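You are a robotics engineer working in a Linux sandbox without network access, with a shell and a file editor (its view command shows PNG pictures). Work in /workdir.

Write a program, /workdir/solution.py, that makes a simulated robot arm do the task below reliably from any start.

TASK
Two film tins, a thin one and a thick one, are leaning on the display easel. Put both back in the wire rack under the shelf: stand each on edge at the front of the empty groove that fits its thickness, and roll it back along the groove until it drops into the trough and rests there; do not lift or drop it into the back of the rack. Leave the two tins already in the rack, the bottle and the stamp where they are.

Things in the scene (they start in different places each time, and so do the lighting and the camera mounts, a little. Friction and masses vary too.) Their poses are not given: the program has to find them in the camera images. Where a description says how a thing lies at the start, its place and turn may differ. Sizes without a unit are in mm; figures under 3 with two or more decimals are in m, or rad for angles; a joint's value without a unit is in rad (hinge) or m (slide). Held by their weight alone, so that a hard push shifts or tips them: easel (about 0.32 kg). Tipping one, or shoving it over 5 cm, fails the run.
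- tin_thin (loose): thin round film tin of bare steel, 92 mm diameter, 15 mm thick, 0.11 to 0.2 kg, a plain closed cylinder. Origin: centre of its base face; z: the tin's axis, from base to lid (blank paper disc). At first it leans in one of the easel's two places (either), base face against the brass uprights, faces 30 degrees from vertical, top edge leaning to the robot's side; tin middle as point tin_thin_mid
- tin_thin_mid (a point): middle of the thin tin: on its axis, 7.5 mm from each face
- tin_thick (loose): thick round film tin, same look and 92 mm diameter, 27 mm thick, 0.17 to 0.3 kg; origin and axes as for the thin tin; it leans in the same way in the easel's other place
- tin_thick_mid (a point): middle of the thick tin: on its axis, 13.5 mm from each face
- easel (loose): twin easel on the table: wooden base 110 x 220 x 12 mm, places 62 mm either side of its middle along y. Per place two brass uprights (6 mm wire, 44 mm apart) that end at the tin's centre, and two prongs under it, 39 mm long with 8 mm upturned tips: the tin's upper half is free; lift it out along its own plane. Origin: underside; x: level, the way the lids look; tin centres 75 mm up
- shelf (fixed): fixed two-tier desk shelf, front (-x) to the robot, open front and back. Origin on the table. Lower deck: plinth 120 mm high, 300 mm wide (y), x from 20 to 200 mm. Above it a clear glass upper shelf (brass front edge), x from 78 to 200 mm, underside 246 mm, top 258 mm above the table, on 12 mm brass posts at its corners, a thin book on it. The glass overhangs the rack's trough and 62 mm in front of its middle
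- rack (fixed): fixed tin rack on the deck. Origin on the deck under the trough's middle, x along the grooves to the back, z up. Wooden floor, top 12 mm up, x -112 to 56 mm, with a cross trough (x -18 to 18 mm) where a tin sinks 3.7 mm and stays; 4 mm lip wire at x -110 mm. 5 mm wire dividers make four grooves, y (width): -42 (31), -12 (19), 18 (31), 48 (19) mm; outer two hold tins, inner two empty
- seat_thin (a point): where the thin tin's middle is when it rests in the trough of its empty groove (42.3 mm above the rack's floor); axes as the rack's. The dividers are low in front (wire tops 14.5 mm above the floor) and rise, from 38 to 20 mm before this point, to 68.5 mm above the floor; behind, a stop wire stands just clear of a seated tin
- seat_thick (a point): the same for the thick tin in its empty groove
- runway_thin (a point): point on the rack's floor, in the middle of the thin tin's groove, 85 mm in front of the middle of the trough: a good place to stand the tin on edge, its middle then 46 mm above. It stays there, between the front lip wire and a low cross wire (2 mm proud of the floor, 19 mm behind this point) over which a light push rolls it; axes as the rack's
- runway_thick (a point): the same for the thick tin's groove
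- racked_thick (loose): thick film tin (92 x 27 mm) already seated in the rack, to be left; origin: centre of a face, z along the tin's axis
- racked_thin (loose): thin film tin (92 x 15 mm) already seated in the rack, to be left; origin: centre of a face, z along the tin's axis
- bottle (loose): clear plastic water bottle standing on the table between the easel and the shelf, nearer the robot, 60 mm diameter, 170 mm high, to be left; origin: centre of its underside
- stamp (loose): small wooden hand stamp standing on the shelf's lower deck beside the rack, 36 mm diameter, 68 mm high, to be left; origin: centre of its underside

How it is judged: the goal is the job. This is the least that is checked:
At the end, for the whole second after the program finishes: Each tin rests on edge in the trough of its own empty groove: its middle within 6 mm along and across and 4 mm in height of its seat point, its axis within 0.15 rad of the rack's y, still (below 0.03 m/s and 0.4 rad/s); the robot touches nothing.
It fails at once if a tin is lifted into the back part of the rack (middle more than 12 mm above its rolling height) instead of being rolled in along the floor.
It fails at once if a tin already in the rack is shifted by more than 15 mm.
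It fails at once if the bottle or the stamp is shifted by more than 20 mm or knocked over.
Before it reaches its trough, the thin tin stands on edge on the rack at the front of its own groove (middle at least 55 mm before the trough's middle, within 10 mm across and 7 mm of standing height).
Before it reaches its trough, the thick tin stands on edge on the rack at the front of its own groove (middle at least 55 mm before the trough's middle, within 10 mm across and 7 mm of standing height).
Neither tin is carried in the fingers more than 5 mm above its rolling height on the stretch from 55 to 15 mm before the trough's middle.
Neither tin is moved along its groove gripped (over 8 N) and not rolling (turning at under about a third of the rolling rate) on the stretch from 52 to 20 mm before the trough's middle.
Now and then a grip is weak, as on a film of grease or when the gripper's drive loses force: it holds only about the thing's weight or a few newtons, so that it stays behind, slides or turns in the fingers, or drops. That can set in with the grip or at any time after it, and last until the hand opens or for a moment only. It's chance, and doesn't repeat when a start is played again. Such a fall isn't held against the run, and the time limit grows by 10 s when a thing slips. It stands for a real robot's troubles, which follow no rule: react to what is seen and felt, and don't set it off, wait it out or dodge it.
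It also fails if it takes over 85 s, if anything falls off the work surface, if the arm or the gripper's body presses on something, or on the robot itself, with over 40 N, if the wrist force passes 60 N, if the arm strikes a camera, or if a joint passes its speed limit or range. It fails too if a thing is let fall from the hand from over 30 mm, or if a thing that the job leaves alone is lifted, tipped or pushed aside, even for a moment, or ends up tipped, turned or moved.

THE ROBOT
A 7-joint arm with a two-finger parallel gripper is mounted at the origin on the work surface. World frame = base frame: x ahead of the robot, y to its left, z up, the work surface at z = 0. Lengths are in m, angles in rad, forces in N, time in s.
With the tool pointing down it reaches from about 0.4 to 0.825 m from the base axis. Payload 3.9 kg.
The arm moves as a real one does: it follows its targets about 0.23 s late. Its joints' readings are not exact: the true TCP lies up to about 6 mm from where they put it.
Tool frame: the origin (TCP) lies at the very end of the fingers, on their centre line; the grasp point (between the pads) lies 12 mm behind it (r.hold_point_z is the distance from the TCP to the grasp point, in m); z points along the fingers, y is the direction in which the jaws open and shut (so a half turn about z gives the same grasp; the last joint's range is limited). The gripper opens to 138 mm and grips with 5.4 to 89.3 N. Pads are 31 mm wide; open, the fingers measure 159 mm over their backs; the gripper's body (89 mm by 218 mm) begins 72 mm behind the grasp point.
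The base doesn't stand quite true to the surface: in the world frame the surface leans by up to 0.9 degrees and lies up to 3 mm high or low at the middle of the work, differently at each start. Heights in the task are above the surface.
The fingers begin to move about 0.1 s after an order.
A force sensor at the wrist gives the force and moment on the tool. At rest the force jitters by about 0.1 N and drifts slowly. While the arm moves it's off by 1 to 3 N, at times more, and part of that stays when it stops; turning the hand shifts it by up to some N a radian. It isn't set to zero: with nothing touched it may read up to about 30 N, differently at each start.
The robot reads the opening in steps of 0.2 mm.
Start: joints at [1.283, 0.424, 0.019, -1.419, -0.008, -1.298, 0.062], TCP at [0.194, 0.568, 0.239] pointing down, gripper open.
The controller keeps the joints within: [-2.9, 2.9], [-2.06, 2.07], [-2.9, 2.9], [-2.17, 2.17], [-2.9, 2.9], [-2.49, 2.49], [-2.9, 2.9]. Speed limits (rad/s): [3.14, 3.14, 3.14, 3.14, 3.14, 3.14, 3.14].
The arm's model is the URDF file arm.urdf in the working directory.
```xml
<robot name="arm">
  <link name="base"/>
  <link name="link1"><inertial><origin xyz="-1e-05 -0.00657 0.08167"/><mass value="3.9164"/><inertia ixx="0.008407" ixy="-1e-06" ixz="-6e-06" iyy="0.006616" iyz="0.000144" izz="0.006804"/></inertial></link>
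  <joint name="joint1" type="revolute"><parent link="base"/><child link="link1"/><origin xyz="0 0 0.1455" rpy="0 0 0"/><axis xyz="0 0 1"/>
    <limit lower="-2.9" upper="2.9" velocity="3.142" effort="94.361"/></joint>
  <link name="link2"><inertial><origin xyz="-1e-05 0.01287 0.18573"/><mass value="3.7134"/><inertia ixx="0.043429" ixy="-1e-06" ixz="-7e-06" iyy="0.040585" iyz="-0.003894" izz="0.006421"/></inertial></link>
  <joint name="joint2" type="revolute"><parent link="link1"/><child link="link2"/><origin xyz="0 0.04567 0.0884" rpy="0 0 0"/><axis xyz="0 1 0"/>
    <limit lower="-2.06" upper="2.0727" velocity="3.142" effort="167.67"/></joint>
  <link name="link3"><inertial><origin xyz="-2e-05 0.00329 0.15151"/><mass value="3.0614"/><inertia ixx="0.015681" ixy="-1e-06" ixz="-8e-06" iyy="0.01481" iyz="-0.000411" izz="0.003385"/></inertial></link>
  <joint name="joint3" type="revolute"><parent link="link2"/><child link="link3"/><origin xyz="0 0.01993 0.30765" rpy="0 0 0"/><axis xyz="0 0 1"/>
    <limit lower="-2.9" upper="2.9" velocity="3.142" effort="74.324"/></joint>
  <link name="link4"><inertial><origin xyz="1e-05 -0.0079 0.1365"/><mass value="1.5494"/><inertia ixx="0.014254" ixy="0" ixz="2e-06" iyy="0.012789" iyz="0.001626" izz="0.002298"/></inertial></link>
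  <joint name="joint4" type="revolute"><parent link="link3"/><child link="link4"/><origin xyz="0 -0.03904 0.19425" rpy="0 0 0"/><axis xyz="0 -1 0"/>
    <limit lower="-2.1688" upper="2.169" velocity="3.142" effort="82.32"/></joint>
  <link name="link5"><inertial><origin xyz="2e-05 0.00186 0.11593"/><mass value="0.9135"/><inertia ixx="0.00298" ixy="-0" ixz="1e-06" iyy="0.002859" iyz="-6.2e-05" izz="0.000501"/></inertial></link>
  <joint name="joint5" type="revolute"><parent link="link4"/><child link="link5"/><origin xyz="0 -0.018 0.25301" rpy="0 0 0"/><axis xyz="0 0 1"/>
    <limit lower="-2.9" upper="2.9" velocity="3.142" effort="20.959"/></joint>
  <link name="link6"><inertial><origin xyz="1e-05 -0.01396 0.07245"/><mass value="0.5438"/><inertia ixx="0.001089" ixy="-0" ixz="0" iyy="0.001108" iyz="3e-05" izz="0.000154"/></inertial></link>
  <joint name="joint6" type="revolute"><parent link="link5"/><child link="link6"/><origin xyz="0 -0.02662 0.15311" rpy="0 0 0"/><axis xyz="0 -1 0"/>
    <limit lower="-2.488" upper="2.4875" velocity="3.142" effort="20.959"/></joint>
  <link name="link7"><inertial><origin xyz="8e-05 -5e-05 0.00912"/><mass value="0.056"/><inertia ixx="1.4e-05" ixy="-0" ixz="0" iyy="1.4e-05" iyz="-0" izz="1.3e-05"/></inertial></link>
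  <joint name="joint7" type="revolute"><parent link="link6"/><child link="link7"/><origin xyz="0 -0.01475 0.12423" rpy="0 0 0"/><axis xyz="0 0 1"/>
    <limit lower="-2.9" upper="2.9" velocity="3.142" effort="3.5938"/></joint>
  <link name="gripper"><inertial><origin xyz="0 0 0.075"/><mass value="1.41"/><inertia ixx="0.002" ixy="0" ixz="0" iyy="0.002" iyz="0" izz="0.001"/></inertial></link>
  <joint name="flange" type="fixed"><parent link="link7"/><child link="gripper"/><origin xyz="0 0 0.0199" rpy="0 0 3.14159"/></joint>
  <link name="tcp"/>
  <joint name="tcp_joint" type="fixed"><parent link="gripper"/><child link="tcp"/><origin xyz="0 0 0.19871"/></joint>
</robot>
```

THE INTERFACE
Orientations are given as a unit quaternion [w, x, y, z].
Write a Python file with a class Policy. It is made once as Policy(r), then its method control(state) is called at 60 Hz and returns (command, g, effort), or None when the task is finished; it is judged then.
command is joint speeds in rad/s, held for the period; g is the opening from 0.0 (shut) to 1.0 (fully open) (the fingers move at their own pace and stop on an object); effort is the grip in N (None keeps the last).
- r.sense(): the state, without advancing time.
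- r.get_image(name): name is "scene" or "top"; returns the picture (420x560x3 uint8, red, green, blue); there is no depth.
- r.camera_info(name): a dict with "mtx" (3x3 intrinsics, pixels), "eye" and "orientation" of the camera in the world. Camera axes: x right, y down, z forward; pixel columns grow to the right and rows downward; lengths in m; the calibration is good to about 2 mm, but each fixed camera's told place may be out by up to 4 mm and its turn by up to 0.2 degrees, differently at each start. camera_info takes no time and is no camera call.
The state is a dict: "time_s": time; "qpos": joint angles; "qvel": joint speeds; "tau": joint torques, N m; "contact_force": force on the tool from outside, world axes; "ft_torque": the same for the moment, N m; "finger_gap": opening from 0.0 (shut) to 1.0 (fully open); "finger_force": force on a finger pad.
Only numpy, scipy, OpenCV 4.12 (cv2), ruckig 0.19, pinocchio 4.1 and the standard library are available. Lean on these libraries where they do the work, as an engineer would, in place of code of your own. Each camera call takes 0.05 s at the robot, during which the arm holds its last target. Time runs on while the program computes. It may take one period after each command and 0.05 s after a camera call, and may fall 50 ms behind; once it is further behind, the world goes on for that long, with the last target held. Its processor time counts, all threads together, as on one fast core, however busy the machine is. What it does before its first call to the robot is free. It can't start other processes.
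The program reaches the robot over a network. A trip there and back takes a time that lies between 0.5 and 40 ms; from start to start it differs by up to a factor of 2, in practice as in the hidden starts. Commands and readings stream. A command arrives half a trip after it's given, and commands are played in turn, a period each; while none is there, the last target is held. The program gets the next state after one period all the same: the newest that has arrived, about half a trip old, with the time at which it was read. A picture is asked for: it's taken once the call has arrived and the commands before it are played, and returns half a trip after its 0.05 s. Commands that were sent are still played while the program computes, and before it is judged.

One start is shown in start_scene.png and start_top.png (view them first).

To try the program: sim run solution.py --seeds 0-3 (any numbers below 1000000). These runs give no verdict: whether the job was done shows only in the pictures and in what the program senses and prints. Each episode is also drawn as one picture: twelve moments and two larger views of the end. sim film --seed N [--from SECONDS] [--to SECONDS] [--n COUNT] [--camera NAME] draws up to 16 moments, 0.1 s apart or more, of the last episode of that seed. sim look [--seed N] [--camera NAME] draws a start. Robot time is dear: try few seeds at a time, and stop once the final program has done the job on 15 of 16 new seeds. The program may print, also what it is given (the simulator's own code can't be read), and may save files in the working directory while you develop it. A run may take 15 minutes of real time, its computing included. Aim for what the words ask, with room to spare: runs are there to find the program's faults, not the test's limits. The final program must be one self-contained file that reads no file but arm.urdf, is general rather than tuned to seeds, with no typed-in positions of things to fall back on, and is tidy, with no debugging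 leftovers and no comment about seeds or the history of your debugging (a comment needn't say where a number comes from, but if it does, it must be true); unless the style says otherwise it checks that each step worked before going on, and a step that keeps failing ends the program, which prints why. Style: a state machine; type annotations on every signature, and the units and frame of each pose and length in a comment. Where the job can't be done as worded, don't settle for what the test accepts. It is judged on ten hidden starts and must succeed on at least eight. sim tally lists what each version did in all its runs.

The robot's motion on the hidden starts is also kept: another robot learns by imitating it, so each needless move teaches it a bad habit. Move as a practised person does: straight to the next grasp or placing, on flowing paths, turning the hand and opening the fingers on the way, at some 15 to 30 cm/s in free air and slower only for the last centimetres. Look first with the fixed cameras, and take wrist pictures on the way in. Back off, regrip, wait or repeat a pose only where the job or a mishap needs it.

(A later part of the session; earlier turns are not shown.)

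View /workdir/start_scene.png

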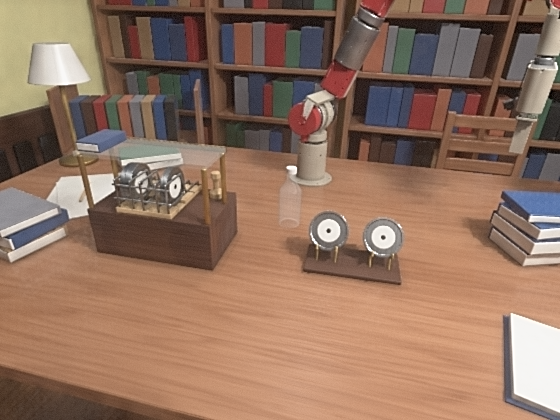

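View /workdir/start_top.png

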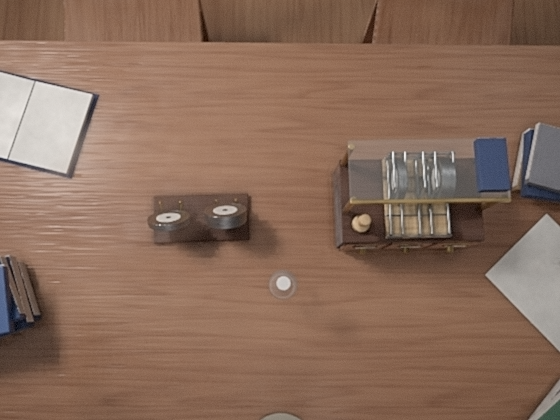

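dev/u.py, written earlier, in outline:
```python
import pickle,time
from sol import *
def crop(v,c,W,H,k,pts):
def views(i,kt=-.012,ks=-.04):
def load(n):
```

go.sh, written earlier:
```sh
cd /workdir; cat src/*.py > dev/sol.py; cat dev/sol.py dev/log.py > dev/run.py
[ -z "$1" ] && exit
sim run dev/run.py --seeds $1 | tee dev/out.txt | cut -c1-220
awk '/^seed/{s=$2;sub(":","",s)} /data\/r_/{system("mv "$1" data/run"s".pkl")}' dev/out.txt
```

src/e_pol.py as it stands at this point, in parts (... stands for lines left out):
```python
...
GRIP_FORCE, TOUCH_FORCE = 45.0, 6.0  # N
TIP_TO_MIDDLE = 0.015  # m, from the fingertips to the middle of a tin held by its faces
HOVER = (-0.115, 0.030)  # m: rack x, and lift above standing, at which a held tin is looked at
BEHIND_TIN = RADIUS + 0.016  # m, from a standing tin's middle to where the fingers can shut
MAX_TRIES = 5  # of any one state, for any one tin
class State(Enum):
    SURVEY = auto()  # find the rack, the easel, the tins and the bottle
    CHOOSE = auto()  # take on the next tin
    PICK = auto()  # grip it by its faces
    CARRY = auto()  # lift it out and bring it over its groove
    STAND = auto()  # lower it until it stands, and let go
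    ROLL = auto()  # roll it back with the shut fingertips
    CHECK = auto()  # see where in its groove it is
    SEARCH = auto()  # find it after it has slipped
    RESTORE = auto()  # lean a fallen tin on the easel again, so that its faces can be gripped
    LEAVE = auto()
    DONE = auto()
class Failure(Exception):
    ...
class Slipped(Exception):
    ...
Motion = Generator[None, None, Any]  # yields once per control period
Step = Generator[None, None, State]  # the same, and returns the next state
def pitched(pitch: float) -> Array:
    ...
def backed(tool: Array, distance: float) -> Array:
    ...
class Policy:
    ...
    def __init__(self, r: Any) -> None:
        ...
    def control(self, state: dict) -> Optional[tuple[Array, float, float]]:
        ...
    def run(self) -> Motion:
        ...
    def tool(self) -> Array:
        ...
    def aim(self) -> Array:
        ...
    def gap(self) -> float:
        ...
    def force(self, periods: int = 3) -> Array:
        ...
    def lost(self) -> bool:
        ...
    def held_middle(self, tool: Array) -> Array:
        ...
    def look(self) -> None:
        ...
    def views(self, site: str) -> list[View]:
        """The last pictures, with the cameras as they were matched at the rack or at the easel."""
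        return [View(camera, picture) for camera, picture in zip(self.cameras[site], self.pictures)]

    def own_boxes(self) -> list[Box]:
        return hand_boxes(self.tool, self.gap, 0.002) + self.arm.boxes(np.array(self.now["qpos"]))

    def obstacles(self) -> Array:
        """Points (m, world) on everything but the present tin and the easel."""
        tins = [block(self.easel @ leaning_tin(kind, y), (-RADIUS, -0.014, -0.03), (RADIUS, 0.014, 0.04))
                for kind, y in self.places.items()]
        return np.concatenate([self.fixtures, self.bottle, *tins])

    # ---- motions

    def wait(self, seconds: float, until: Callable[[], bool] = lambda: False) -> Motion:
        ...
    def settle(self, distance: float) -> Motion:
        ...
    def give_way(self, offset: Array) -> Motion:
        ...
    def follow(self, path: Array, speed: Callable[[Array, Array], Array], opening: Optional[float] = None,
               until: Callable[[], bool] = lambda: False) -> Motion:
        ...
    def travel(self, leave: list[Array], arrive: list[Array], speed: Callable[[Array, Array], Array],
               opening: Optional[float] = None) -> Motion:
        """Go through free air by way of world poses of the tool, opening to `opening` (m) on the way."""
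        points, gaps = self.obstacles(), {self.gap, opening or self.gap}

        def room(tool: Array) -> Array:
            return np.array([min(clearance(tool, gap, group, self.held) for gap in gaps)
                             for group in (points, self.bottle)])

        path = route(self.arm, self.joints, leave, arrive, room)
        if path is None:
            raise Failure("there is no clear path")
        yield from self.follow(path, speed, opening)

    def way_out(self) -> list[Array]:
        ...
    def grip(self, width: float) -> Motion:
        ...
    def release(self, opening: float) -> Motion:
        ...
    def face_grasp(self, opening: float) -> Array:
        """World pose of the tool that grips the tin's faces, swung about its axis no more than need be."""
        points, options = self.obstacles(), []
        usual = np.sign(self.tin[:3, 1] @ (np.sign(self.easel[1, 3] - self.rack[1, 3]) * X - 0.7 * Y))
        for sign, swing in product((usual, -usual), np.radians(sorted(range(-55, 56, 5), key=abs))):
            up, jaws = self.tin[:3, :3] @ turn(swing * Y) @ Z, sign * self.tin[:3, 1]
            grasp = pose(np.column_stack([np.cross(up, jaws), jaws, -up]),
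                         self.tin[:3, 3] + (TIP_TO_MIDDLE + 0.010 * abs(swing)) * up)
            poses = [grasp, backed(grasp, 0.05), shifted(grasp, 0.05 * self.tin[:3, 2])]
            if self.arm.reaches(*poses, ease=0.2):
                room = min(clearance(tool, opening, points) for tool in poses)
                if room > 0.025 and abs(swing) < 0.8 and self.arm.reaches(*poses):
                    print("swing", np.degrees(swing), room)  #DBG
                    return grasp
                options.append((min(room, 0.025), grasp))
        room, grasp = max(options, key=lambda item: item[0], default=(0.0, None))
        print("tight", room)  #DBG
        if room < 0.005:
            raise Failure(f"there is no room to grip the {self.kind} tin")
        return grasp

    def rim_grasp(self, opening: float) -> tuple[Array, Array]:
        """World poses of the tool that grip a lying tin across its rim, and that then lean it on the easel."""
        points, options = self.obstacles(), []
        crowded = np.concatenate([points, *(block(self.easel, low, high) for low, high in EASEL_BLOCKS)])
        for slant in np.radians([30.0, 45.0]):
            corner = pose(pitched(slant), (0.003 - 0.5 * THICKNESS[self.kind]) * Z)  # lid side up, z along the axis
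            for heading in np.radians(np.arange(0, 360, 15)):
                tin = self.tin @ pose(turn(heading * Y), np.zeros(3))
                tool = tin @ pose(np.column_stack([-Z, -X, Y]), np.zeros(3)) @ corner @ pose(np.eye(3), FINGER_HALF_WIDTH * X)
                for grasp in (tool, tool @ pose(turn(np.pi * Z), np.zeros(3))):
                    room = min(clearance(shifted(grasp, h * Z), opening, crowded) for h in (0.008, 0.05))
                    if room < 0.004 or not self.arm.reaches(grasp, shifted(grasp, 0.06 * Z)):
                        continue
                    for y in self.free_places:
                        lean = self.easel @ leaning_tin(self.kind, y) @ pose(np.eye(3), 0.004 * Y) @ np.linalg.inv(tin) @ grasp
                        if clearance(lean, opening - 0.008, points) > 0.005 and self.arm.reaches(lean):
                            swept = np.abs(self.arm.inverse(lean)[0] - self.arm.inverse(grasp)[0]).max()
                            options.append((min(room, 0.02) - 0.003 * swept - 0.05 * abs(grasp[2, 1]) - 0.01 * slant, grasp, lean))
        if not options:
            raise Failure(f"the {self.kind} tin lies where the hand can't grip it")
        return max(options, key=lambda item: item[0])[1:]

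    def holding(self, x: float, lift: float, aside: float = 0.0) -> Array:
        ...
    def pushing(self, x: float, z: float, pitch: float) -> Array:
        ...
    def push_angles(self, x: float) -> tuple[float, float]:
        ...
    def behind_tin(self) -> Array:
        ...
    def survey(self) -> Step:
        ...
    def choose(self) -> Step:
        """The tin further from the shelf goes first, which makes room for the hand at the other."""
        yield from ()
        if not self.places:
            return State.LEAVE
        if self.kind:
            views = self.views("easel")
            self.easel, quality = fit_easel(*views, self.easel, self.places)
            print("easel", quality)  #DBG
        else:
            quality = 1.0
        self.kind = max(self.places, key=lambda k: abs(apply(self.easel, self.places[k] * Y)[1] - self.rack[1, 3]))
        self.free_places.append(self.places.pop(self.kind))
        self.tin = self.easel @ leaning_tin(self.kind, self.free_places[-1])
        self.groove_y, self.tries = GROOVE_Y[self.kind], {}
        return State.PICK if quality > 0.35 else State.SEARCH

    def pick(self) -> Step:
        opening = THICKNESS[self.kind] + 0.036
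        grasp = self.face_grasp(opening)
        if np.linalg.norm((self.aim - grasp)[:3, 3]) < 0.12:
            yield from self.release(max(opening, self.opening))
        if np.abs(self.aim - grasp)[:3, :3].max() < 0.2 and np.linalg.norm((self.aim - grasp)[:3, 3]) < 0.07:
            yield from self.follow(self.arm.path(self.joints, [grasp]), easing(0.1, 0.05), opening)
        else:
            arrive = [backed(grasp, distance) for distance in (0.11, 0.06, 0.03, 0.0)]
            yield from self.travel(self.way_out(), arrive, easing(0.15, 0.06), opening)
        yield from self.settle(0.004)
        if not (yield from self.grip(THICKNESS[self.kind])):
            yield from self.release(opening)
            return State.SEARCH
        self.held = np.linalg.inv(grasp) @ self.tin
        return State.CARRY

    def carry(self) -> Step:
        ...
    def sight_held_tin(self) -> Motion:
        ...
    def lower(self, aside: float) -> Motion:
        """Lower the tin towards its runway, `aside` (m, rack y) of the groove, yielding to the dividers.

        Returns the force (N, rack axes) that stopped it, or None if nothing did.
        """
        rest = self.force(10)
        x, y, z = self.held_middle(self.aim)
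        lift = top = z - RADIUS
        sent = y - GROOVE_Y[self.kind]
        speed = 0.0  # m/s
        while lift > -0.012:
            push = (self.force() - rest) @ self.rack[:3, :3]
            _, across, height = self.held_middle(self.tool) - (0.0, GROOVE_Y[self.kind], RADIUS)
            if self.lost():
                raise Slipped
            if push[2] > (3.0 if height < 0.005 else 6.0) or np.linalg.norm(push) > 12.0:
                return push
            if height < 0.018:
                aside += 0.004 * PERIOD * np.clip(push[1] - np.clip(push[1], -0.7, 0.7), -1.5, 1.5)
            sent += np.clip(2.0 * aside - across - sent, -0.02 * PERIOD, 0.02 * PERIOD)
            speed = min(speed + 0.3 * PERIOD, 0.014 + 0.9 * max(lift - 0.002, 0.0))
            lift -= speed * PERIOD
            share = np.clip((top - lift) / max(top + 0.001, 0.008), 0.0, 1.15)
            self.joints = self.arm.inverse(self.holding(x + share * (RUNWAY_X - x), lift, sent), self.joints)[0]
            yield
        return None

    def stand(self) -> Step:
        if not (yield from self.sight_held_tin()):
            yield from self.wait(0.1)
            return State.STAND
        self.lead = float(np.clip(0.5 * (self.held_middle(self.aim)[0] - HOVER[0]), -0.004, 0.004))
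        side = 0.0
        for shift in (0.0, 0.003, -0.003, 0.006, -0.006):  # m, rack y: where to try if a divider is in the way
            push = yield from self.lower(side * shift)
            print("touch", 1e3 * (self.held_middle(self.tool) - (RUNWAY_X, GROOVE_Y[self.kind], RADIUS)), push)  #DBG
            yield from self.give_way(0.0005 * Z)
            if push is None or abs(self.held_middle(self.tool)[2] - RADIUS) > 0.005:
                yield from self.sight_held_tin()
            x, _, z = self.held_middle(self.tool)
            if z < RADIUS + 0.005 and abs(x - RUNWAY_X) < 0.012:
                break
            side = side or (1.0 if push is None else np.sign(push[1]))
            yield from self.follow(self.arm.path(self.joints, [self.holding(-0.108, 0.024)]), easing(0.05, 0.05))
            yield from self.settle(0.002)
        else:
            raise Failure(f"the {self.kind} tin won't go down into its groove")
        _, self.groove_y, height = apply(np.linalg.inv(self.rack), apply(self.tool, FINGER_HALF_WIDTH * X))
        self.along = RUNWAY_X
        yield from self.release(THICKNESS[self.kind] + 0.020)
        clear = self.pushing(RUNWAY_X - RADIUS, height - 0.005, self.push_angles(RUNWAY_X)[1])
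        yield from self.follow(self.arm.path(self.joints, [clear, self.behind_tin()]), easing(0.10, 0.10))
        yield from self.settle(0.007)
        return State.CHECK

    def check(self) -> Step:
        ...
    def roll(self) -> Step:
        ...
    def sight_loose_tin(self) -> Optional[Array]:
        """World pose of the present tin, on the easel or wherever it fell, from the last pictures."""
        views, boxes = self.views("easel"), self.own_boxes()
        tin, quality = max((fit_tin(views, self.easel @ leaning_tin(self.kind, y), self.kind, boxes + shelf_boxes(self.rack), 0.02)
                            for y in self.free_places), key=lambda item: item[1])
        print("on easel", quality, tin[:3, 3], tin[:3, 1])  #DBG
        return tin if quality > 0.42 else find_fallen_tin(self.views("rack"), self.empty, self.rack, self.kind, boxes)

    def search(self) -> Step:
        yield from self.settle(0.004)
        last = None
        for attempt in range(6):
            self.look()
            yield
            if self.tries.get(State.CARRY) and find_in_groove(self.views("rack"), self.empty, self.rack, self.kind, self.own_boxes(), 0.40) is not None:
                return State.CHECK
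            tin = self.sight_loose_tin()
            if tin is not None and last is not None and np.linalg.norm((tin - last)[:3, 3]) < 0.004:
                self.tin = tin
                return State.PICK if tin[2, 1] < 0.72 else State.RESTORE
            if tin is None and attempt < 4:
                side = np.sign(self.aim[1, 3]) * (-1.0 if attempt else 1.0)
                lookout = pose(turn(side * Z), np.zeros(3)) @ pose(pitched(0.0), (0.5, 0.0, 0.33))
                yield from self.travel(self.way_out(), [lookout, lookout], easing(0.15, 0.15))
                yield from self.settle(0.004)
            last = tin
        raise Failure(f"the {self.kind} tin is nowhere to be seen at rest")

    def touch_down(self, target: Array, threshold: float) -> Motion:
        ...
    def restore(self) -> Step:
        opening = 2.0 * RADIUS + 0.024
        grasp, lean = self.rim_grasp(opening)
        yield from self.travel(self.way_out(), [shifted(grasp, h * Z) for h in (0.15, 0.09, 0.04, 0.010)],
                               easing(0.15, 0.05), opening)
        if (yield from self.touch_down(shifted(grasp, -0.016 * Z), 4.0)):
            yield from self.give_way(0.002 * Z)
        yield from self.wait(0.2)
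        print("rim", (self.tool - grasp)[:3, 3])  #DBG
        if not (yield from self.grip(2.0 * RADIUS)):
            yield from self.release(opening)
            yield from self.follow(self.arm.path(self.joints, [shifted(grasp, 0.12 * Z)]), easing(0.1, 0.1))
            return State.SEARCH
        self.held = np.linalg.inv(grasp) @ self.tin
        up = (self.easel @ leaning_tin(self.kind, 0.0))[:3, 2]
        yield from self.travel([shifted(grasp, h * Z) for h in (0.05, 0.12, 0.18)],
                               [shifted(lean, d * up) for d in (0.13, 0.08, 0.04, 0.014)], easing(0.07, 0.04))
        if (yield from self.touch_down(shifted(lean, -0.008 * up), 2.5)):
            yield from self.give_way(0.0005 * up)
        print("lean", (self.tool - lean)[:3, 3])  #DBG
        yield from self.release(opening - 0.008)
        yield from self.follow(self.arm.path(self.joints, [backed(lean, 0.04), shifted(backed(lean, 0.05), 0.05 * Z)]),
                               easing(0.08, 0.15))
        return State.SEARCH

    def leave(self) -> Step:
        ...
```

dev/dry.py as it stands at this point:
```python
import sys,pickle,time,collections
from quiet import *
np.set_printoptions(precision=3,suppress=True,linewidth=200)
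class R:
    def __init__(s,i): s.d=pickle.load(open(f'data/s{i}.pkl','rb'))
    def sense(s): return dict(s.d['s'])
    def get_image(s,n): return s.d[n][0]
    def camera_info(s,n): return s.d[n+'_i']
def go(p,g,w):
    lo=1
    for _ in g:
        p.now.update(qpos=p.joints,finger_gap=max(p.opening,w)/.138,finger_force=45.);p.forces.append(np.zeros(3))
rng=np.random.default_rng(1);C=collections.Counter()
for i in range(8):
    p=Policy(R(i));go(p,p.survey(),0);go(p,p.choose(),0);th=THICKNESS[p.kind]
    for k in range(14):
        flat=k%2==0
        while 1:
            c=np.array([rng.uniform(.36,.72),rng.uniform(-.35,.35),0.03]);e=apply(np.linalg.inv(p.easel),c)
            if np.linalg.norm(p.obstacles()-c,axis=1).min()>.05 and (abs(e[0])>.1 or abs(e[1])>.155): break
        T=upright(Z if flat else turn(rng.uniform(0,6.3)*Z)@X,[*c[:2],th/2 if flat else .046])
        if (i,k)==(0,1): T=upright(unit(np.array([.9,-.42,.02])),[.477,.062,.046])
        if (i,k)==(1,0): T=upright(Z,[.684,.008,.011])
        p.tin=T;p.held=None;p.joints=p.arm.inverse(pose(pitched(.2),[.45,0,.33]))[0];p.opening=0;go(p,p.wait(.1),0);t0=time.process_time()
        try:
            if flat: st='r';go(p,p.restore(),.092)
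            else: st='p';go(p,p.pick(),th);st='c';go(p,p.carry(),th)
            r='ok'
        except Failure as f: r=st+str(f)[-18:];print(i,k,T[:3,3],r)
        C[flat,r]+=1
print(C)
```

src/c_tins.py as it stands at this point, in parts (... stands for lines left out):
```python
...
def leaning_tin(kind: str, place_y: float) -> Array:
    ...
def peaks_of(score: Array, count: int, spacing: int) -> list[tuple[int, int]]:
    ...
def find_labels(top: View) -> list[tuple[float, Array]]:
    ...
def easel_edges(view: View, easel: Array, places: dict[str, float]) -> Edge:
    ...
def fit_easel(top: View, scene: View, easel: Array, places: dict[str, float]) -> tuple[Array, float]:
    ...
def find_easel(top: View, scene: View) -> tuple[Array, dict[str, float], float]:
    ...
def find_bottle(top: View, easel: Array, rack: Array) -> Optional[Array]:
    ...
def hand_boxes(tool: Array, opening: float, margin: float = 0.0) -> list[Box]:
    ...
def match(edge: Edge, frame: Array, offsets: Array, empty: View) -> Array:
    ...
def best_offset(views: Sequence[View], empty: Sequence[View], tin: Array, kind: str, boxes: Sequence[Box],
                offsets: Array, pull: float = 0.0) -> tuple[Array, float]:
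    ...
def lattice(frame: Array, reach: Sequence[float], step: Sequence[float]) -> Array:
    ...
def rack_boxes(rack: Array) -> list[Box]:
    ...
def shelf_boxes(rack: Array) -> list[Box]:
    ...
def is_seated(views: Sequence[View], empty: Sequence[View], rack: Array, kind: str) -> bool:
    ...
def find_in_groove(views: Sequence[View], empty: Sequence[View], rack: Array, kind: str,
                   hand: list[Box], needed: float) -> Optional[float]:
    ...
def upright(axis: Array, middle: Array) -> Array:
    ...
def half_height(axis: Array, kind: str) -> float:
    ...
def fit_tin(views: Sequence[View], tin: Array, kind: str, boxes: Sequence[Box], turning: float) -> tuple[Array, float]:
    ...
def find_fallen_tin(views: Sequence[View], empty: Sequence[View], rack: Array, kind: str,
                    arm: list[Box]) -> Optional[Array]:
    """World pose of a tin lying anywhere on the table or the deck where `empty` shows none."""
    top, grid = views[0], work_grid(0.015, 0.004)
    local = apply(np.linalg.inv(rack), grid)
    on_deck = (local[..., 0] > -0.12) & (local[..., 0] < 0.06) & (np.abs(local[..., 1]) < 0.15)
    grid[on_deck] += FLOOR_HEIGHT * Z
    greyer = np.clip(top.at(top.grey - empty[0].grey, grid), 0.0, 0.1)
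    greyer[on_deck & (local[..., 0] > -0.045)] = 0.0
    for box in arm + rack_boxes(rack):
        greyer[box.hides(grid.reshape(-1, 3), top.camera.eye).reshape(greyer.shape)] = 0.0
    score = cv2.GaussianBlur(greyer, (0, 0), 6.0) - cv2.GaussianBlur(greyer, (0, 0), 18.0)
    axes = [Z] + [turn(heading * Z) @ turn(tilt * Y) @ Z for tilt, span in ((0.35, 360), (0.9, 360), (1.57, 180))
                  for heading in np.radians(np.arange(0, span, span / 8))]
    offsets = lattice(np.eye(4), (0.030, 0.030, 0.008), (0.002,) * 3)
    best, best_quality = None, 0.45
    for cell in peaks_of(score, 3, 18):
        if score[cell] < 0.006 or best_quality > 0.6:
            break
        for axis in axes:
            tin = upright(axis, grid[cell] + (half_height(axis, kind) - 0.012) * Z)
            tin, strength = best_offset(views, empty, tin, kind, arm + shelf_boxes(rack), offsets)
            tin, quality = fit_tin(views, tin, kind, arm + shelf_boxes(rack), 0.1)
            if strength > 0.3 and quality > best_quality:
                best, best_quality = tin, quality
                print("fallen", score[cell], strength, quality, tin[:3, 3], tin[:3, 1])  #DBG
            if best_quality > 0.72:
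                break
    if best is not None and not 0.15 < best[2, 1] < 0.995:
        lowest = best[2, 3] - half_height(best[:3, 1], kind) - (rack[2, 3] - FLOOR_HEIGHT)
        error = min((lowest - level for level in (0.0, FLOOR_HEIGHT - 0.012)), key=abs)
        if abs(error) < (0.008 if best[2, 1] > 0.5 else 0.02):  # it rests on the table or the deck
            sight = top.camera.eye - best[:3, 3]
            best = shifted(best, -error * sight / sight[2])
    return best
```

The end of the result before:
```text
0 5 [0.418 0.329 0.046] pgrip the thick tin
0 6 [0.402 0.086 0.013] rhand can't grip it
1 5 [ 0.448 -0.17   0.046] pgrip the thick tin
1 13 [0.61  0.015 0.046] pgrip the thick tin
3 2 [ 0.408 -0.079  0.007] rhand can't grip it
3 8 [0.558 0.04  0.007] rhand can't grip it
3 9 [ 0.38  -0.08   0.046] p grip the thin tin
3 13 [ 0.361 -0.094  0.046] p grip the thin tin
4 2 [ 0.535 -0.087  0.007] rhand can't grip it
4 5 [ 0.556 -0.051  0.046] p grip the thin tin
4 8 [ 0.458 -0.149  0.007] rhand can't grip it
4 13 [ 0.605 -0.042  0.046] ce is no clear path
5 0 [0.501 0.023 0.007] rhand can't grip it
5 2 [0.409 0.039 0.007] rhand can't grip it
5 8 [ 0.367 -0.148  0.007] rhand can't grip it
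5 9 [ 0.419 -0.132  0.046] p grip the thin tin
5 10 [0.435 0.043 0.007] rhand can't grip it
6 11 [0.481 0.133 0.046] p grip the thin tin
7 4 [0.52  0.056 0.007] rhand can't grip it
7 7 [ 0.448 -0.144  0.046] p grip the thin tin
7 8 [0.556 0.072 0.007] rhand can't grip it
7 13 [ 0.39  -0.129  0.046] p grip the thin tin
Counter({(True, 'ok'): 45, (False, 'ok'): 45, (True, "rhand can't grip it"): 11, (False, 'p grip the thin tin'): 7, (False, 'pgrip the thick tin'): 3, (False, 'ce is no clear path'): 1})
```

```bash
cd /workdir; python3 - <<'E'
s=open('src/e_pol.py').read()
s=s.replace('''    def obstacles(self) -> Array:
        """Points (m, world) on everything but the present tin and the easel."""
        tins = [''','''    def obstacles(self, tin: Array) -> Array:
        """Points (m, world) to keep clear of when handling a tin at world pose `tin`: not the easel that holds it."""
        points = [''').replace('''                for kind, y in self.places.items()]
        return np.concatenate([self.fixtures, self.bottle, *tins])''','''                  for kind, y in self.places.items()]
        x, y, z = apply(np.linalg.inv(self.easel), tin[:3, 3])
        if abs(x) > 0.04 or abs(y) > 0.11 or z < 0.04:
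            points += [block(self.easel, low, high) for low, high in EASEL_BLOCKS]
        return np.concatenate([self.fixtures, self.bottle, *points])''')
s=s.replace('''        points, options = self.obstacles(), []
        crowded = np.concatenate([points, *(block(self.easel, low, high) for low, high in EASEL_BLOCKS)])
''','''        here, there, options = self.obstacles(self.tin), self.obstacles(self.easel @ leaning_tin(self.kind, 0.0)), []
''').replace("opening, crowded)","opening, here)").replace("opening - 0.008, points)","opening - 0.008, there)").replace("self.obstacles()","self.obstacles(self.tin)")
s=s.replace("        up = (self.easel @ leaning_tin(self.kind, 0.0))[:3, 2]\n","        self.tin = lean @ self.held\n        up = self.tin[:3, 2]\n")
s=s.replace('''        self.held = np.linalg.inv(grasp) @ self.tin
        self.tin = lean @ self.held
''','''        self.held = np.linalg.inv(grasp) @ self.tin
        self.tin = upright(*(lean @ self.held)[:3, [1, 3]].T)
''')
open('src/e_pol.py','w').write(s)
E
sed -i 's/p.obstacles()/p.obstacles(p.tin)/' dev/dry.py
echo 'DROP={324333:85,314856:42,312541:50};BIAS=0.005' > dev/f1.py; sh dev/go.sh 1-3 "dev/fault.py dev/f1.py" | grep -v 'groove \[\|seat \|route 0.03'
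```

```text
seed 1: ran (46.64 s, 1.06 s of it while the program computed)
  : {'wrist_N': 11.9, 'joint_speed': 0.46}
  printed:
    survey 0.71 0.61 [ 0.6642 -0.1945  0.1282] [0.551  0.2525 0.0003] [ 0.432 -0.016  0.17 ]
    swing 0.0 0.05
    The thick tin slipped from the fingers in CARRY.
    5.5 SEARCH
    on easel 0.17204678655117908 [0.551  0.3217 0.0752] [ 0.8548 -0.0933  0.5106]
    fallen 0.061846003 0.5733635425567627 0.7257305512502882 [0.687  0.0035 0.0101] [-0.0238 -0.0038  0.9997]
    on easel 0.16556345415389037 [0.5506 0.3212 0.0752] [ 0.8564 -0.0992  0.5068]
    fallen 0.05780306 0.5520943403244019 0.7392670931132593 [0.6879 0.0031 0.0107] [-0.0328  0.0028  0.9995]
    route 0.01 0.233 0.347
    6.0 RESTORE
    rim [ 0.      0.0001 -0.0033]
    route 0.01 0.18 0.171
    lean [-0.0003 -0.0004  0.    ]
    15.8 SEARCH
    on easel 0.6549598771188527 [0.5485 0.3132 0.0747] [ 0.852  -0.0975  0.5145]
    on easel 0.6630036212980049 [0.5484 0.3131 0.0747] [ 0.8518 -0.0983  0.5146]
    swing 0.0 0.05
    seen [-7.   1.6 -3. ] 0.44
    touch [ 1.1708 -0.8236 -0.5556] [-0.6895 -0.2647  3.5287]
    easel 0.395407304324062
    swing 0.0 0.05
    seen [-19.   -0.4  -3. ] 0.48
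    touch [-16.6095   0.1445  11.2269] [-1.0242  0.3402  6.8123]
    seen [4.  7.6 4. ] 0.5
    touch [-11.2577   5.4971  15.1681] [-0.3925  0.4937  6.0689]
    seen [-1.  -0.8  0. ] 0.51
    touch [-1.2417 -2.0827  1.4191] [-1.4264  0.5309  3.134 ]
    Both tins rest in the trough.
seed 2: ran (77.37 s, 7.84 s of it while the program computed)
  : {'wrist_N': 14.21, 'joint_speed': 0.52}
  printed:
    survey 0.69 0.69 [0.6428 0.1735 0.1324] [ 0.5337 -0.1676  0.0005] [ 0.398 -0.024  0.17 ]
    swing 0.0 0.05
    route 0.01 0.224 0.247
    The thin tin slipped from the fingers in CARRY.
    6.8 SEARCH
    on easel 0.24973413429440972 [ 0.5128 -0.2276  0.0755] [ 0.8594 -0.1703  0.482 ]
    fallen 0.012582094 0.35354137420654297 0.5604930591136255 [ 0.3914 -0.1812 -0.0121] [0.1211 0.0096 0.9926]
    on easel 0.2398856092246244 [ 0.5138 -0.2266  0.0757] [ 0.8583 -0.1701  0.484 ]
    on easel 0.24549929623460406 [ 0.5175 -0.2164  0.0796] [ 0.8458 -0.1681  0.5063]
    fallen 0.065295376 0.4427628815174103 0.5781905762094486 [ 0.3891 -0.1768  0.0111] [ 0.0963 -0.1342  0.9863]
    fallen 0.065295376 0.48167937994003296 0.6365870755741934 [ 0.3895 -0.1774  0.0083] [ 0.1996 -0.0861  0.9761]
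    on easel 0.22340764365799243 [ 0.5149 -0.2255  0.0762] [ 0.8516 -0.1697  0.4959]
    fallen 0.065382406 0.41392114758491516 0.5171558657287472 [ 0.3886 -0.1763  0.0127] [ 0.0579 -0.0147  0.9982]
    fallen 0.065382406 0.474342405796051 0.5560125562570059 [ 0.3892 -0.1773  0.0101] [ 0.1362 -0.1104  0.9845]
    fallen 0.065382406 0.43198031187057495 0.6263379719747009 [ 0.3891 -0.1774  0.0104] [ 0.1023 -0.2252  0.9689]
    route 0.01 0.213 0.33
    12.5 RESTORE
    rim [-0.0007  0.      0.0029]
    No firm grip on the thin tin: 0 mm, 0 N.
    21.1 SEARCH
    on easel 0.2277715081460729 [ 0.5131 -0.2335  0.0751] [ 0.8541 -0.1721  0.4908]
    on easel 0.24085904085425097 [ 0.5126 -0.2361  0.0744] [ 0.8551 -0.1614  0.4926]
    fallen 0.0622238 0.44760212302207947 0.5564548968591638 [ 0.3819 -0.1326  0.0048] [-0.0112  0.1318  0.9912]
    fallen 0.0622238 0.43919360637664795 0.607811220650218 [ 0.3821 -0.1324  0.0135] [-0.3945 -0.1005  0.9134]
    on easel 0.21327199839125993 [ 0.5136 -0.2302  0.0746] [ 0.8575 -0.1706  0.4854]
    fallen 0.062284313 0.43535906076431274 0.5640620703495174 [ 0.382  -0.1329  0.0046] [0.0008 0.1478 0.989 ]
    fallen 0.062284313 0.42482489347457886 0.602604923084074 [ 0.382  -0.1333  0.0072] [0.0607 0.272  0.9604]
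    fallen 0.062284313 0.42132309079170227 0.6136887093953368 [ 0.3822 -0.1322  0.0149] [-0.4269 -0.1081  0.8978]
    24.4 RESTORE
    rim [-0.0003 -0.0005  0.0022]
    No firm grip on the thin tin: 0 mm, 0 N.
    31.6 SEARCH
    on easel 0.31501893095306316 [ 0.5114 -0.228   0.0744] [ 0.8487 -0.166   0.5022]
    on easel 0.19913267501272283 [ 0.5138 -0.2324  0.0745] [ 0.8555 -0.1658  0.4906]
    fallen 0.06500545 0.438324511051178 0.6564510932016009 [ 0.4082 -0.1526  0.0035] [ 0.066  -0.1504  0.9864]
    fallen 0.06500545 0.48349517583847046 0.6674530228380229 [ 0.4076 -0.1512  0.0161] [0.3124 0.0976 0.9449]
    fallen 0.06500545 0.46411067247390747 0.6731545839573436 [ 0.4077 -0.151   0.0156] [0.3077 0.1607 0.9378]
    on easel 0.21287906490264 [ 0.5131 -0.2288  0.0748] [ 0.861  -0.1632  0.4817]
    fallen 0.06497257 0.4407751262187958 0.6551610326493122 [ 0.4082 -0.1525  0.0036] [ 0.0647 -0.1516  0.9863]
    fallen 0.06497257 0.4865122139453888 0.666608365806215 [ 0.4076 -0.1512  0.0163] [0.3055 0.0954 0.9474]
    fallen 0.06497257 0.46976786851882935 0.6743532802351053 [ 0.4076 -0.151   0.0158] [0.3056 0.1542 0.9396]
    route 0.01 0.168 0.33
    35.0 RESTORE
    rim [-0.0006  0.0001 -0.0121]
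    route 0.01 0.183 0.19
    lean [ 0.0015 -0.0012 -0.005 ]
    45.8 SEARCH
    on easel 0.43382355125553196 [ 0.5063 -0.2296  0.0696] [ 0.849  -0.1823  0.4959]
    on easel 0.45461393102269104 [ 0.5061 -0.2301  0.0695] [ 0.8484 -0.1808  0.4974]
    swing 0.0 0.05
    route 0.025 0.244 0.247
    seen [-3.   0.4  2. ] 0.57
    touch [ 1.3896  0.5718 -1.0361] [-0.6489  0.082   3.5628]
    easel 0.7020707111378774
    swing 35.0 0.03025189833118549
    seen [ 1.  -0.8  1. ] 0.51
    touch [-9.8216  1.4941 12.7224] [-0.9666 -0.0781  6.5275]
    seen [-5.   5.6 -1. ] 0.52
    touch [-12.8063  -3.8603  11.2409] [-0.8271 -0.2058  6.3743]
    seen [ 1.   0.4 -2. ] 0.57
    touch [ 2.7771  2.0396 -3.8462] [-1.7121 -1.1224  3.4125]
    Both tins rest in the trough.
seed 3: ran (39.8 s, 2.6 s of it while the program computed)
  : {'wrist_N': 10.98, 'joint_speed': 0.5}
  printed:
    survey 0.74 0.59 [ 0.6004 -0.1874  0.1294] [ 0.5058  0.2191 -0.0003] [0.386 0.014 0.17 ]
    swing 0.0 0.05
    The thin tin slipped from the fingers in CARRY.
    5.1 SEARCH
    on easel 0.3174194057680553 [0.5045 0.2911 0.0696] [ 0.8603 -0.1027  0.4993]
    on easel 0.3118441570045108 [0.5082 0.296  0.0684] [ 0.8608 -0.1079  0.4974]
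    fallen 0.02372684 0.4340164363384247 0.46711978813861665 [0.4152 0.313  0.0334] [0.2935 0.1726 0.9403]
    fallen 0.02372684 0.44585955142974854 0.4786942186387203 [0.4741 0.293  0.0396] [ 0.0488 -0.858   0.5114]
    fallen 0.02372684 0.5207043886184692 0.6257956499487825 [0.4411 0.3059 0.0434] [ 0.9904 -0.1362  0.0225]
    on easel 0.3241366999885119 [0.5079 0.2958 0.0681] [ 0.864  -0.1066  0.4921]
    fallen 0.023617378 0.46127253770828247 0.4564242012071884 [0.4151 0.3127 0.0327] [0.2967 0.1322 0.9458]
    fallen 0.023617378 0.4352622330188751 0.47683149771287087 [0.4158 0.3128 0.0338] [0.2924 0.1719 0.9407]
    fallen 0.023617378 0.43483734130859375 0.48914933828765905 [0.4736 0.2936 0.0394] [ 0.0577 -0.8697  0.4902]
    fallen 0.023617378 0.520382821559906 0.6268712706926544 [0.441  0.306  0.0433] [ 0.9904 -0.1371  0.0184]
    tight 0.01554395684266116
    seen [1.  0.4 4. ] 0.47
    touch [-0.8571 -0.4788  1.232 ] [-0.2058  0.3122  3.5772]
    easel 0.6327098156542924
    swing -10.0 0.05
    seen [-4.  -1.2  4. ] 0.41
    touch [-17.4929   2.6697  12.7243] [-2.3964  1.1051  6.0719]
    seen [1.  5.6 1. ] 0.46
    touch [-13.8863   4.196   13.6787] [-2.4533  0.4533  6.061 ]
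    seen [ 0.   1.2 -1. ] 0.49
    touch [-11.4136  -7.9919  12.4128] [-1.0045  0.1866  6.3242]
    seen [ 0.  -1.6 -2. ] 0.48
    touch [-10.9325   6.6058  10.787 ] [-1.2468  0.4889  6.7103]
    seen [ 4.   0.8 -1. ] 0.48
    touch [-8.8352 -7.5695  9.3228] [-0.2665  0.0866  6.4007]
    seen [-2.  -0.4  0. ] 0.48
    Stopped in STAND: the thick tin won't go down into its groove.
3 run
```

```bash
cd /workdir; python3 - <<'E'
s=open('src/e_pol.py').read()
s=s.replace("sent += np.clip(2.0 * aside - across - sent, -0.02 * PERIOD, 0.02 * PERIOD)","wanted = aside + np.clip(aside - across, -0.0012, 0.0012)  # a little more, against the joints' friction\n            sent += np.clip(wanted - sent, -0.02 * PERIOD, 0.02 * PERIOD)")
a=s.index("        side = 0.0\n");b=s.index("        _, self.groove_y, height")
s=s[:a]+'''        side, shifts = 0.0, [0.0, 0.0025, -0.0025, 0.005, -0.005]  # m, rack y: where to try if a divider is in the way
        for _ in range(len(shifts) + 1):
            push = yield from self.lower(side * shifts[0])
            print("touch", 1e3 * (self.held_middle(self.tool) - (RUNWAY_X, GROOVE_Y[self.kind], RADIUS)), push)  #DBG
            yield from self.give_way(0.0005 * Z)
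            believed = self.held[1, 3]
            if push is None or abs(self.held_middle(self.tool)[2] - RADIUS) > 0.005:
                yield from self.sight_held_tin()
            x, _, z = self.held_middle(self.tool)
            if z < RADIUS + 0.005 and abs(x - RUNWAY_X) < 0.012:
                break
            if push is not None and abs(self.held[1, 3] - believed) < 0.0015:  # the new sight doesn't explain it
                side, shifts = side or np.sign(push[1]), shifts[1:] or shifts
            again = [self.holding(x, 0.022, side * shifts[0]), self.holding(*HOVER, side * shifts[0])]
            yield from self.follow(self.arm.path(self.joints, again), easing(0.05, 0.05))
            yield from self.settle(0.001)
        else:
            raise Failure(f"the {self.kind} tin won't go down into its groove")
'''+s[b:]
s=s.replace("self.holding(x, 0.022,","self.holding(min(x, -0.1), 0.020,")
s=s.replace("State.PICK if quality > 0.35","State.PICK if quality > 0.45")
a=s.index("        views, boxes = self.views(\"easel\"), self.own_boxes()");b=s.index("    def search")
s=s[:a]+'''        views, boxes = self.views("easel"), self.own_boxes()
        guesses = [self.easel @ leaning_tin(self.kind, y) @ pose(np.eye(3), offset)
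                   for y in self.free_places for offset in (0.0 * Y, 0.01 * Y, 0.01 * X, -0.01 * X)]
        tin, quality = max((fit_tin(views, guess, self.kind, boxes + shelf_boxes(self.rack), 0.02) for guess in guesses),
                           key=lambda item: item[1])
        print("on easel", quality, tin[:3, 3], tin[:3, 1])  #DBG
        return tin if quality > 0.43 else find_fallen_tin(views, self.empty, self.rack, self.kind, boxes)

'''+s[b:]
open('src/e_pol.py','w').write(s)
c=open('src/c_tins.py').read()
a=c.index("    axes = [Z] + ")
c=c[:a]+'''    offsets, boxes = lattice(np.eye(4), (0.030, 0.030, 0.006), (0.002,) * 3), arm + shelf_boxes(rack)
    best, best_quality = None, 0.44
    for cell in peaks_of(score, 3, 18):
        # Tilt of the axis, its headings in degrees, how far the fit may turn it, and a handicap for rare ways to lie.
        for tilt, headings, turning, handicap in ((0.0, [0], 0.0, 0.0), (0.5 * np.pi, range(0, 180, 20), 0.1, 0.02),
                                                  (0.35, range(0, 360, 45), 0.1, 0.14), (0.9, range(0, 360, 45), 0.1, 0.12)):
            if score[cell] < 0.008 or best_quality > 0.58:
                break
            for heading in np.radians(headings):
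                axis = turn(heading * Z) @ turn(tilt * Y) @ Z
                tin = upright(axis, grid[cell] + (half_height(axis, kind) - 0.014) * Z)
                tin, strength = best_offset(views, empty, tin, kind, boxes, offsets)
                tin, quality = fit_tin(views, tin, kind, boxes, turning)
                if strength > 0.37 and quality - handicap > best_quality:
                    best, best_quality = tin, quality - handicap
                    print("fallen", score[cell], strength, quality, tin[:3, 3], tin[:3, 1])  #DBG
    return best


'''
open('src/c_tins.py','w').write(c)
E
sh dev/go.sh; cat > dev/fl.py <<'E'
from u import *
a=Arm()
for n in (0,1,2,3):
    d,V,rack=load(n);cams=[Camera(d['info'][k],v) for k,v in DISTORTION.items()];W=lambda im:[View(c,p) for c,p in zip(cams,im['pics'])];find_easel(*W(d['I'][0]))
    for im in d['I']:
        if im['state']=='SEARCH':
            q=min(d['L'],key=lambda l:abs(l[0]['time_s']-im['t']-.1))[0]['qpos'];print('--',n,im['t'])
            find_fallen_tin(W(im),V(d['I'][0]),rack,im['kind'],hand_boxes(im['tool'],im['gap'],.002)+a.boxes(q))
E
OMP_NUM_THREADS=1 python3 dev/fl.py; grep -v '#DBG' dev/sol.py | sed 's/^            if all(np.all(room(tools\[i\]).*/            M=np.array([room(t) for t in tools])-needed;k=np.unravel_index(M.argmin(),M.shape);print(wanted,round(height,3),k[1],round(gone[k[0]],3),round(gone[-1],3),round(M.min(),4))\n&/' > dev/quiet.py
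sed '/^rng=/,$d' dev/dry.py > dev/dry2.py; echo "p=Policy(R(2));go(p,p.survey(),0);go(p,p.choose(),0);th=THICKNESS[p.kind];go(p,p.pick(),th);print();go(p,p.carry(),th)" >> dev/dry2.py; python3 dev/dry2.py
```

```text
-- 0 7.125
-- 0 10.0833
fallen 0.040887114 0.4578862190246582 0.5960619287030289 [0.473  0.0593 0.0534] [ 0.9034 -0.424   0.0642]
-- 0 10.2083
fallen 0.04090231 0.4609442353248596 0.6293024185127087 [0.4718 0.0568 0.0508] [ 0.9011 -0.4288  0.0648]
-- 1 5.6083
fallen 0.058282547 0.5432262420654297 0.6916146927197142 [0.6843 0.0024 0.0055] [0. 0. 1.]
-- 1 5.7333
fallen 0.06093414 0.5627836585044861 0.7225225838967739 [0.6853 0.0025 0.0064] [0. 0. 1.]
-- 1 16.175
fallen 0.027609184 0.5054991841316223 0.5783824805174356 [0.4712 0.1963 0.0534] [ 0.9943 -0.0691  0.0812]
-- 1 16.3
fallen 0.027724931 0.5045122504234314 0.49239738647377945 [0.4773 0.1961 0.0571] [-0.9979  0.0504  0.041 ]
fallen 0.027724931 0.4672677218914032 0.5062006451469935 [0.4787 0.1966 0.0571] [0.9559 0.2377 0.1726]
fallen 0.027724931 0.5315077900886536 0.5747271888393324 [0.4796 0.1964 0.058 ] [ 0.9516 -0.3066  0.0201]
-- 2 7.1417
-- 2 7.275
-- 2 11.5083
fallen 0.06527178 0.4599335789680481 0.5483881601421753 [ 0.3918 -0.1734  0.0122] [0. 0. 1.]
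-- 2 11.6417
fallen 0.06538707 0.44275733828544617 0.6084006631213799 [ 0.3924 -0.175   0.0052] [0. 0. 1.]
-- 2 21.3
-- 2 23.4667
fallen 0.06318094 0.46917495131492615 0.5072747322648106 [ 0.3857 -0.1318  0.0068] [0. 0. 1.]
-- 2 23.6
fallen 0.06329038 0.4492235779762268 0.5253743672020237 [ 0.3858 -0.1316  0.0063] [0. 0. 1.]
-- 2 31.75
-- 2 33.9667
fallen 0.064767055 0.4066530168056488 0.512504941778623 [ 0.4112 -0.1495  0.0085] [0. 0. 1.]
fallen 0.064767055 0.48121267557144165 0.6855156269181591 [ 0.4105 -0.148   0.0186] [0.3075 0.0198 0.9513]
-- 2 34.1
fallen 0.06477751 0.4082624614238739 0.5111068180918912 [ 0.411  -0.1493  0.009 ] [0. 0. 1.]
fallen 0.06477751 0.48265528678894043 0.6959857282960978 [ 0.4106 -0.1481  0.0185] [0.302  0.0099 0.9532]
-- 2 46.0
-- 2 46.1333
-- 3 5.475
-- 3 7.2833
fallen 0.023847612 0.52434903383255 0.6397906247188223 [0.4406 0.3057 0.0409] [ 0.9902 -0.1379  0.0214]
-- 3 7.425
fallen 0.02371905 0.5242427587509155 0.6442610759486985 [0.4405 0.3058 0.0409] [ 0.9903 -0.1376  0.0173]
0.03 0.183 0 0.696 0.969 -0.0228
0.03 0.208 0 0.698 0.976 -0.0039
0.03 0.233 0 0.0 0.998 0.02

0.03 0.174 0 0.238 0.504 -0.03
0.03 0.199 0 0.242 0.507 -0.0264
0.03 0.224 0 0.253 0.516 -0.0092
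0.03 0.249 0 0.084 0.531 -0.0059
0.03 0.274 0 0.083 0.56 -0.0085
0.03 0.299 0 0.09 0.598 -0.0122
0.03 0.324 0 0.092 0.667 -0.0183
0.03 0.349 0 0.09 0.67 -0.0112
0.03 0.374 0 0.093 0.695 -0.013
0.03 0.399 0 0.095 0.749 -0.0133
0.03 0.424 0 0.099 0.778 -0.0149
0.03 0.449 0 0.104 0.842 -0.0165
0.03 0.474 0 0.094 0.889 -0.0182
0.03 0.499 0 0.098 0.915 -0.02
0.025 0.174 1 0.238 0.504 -0.025
0.025 0.199 1 0.242 0.507 -0.0214
0.025 0.224 1 0.253 0.516 -0.0042
0.025 0.249 0 0.084 0.531 -0.0009
0.025 0.274 0 0.083 0.56 -0.0035
0.025 0.299 0 0.09 0.598 -0.0072
0.025 0.324 0 0.092 0.667 -0.0133
0.025 0.349 0 0.09 0.67 -0.0062
0.025 0.374 0 0.093 0.695 -0.008
0.025 0.399 0 0.095 0.749 -0.0083
0.025 0.424 0 0.099 0.778 -0.0099
0.025 0.449 0 0.104 0.842 -0.0115
0.025 0.474 0 0.094 0.889 -0.0132
0.025 0.499 0 0.098 0.915 -0.015
0.01 0.174 1 0.238 0.504 -0.01
0.01 0.199 1 0.242 0.507 -0.0064
0.01 0.224 0 0.516 0.516 0.0062
```

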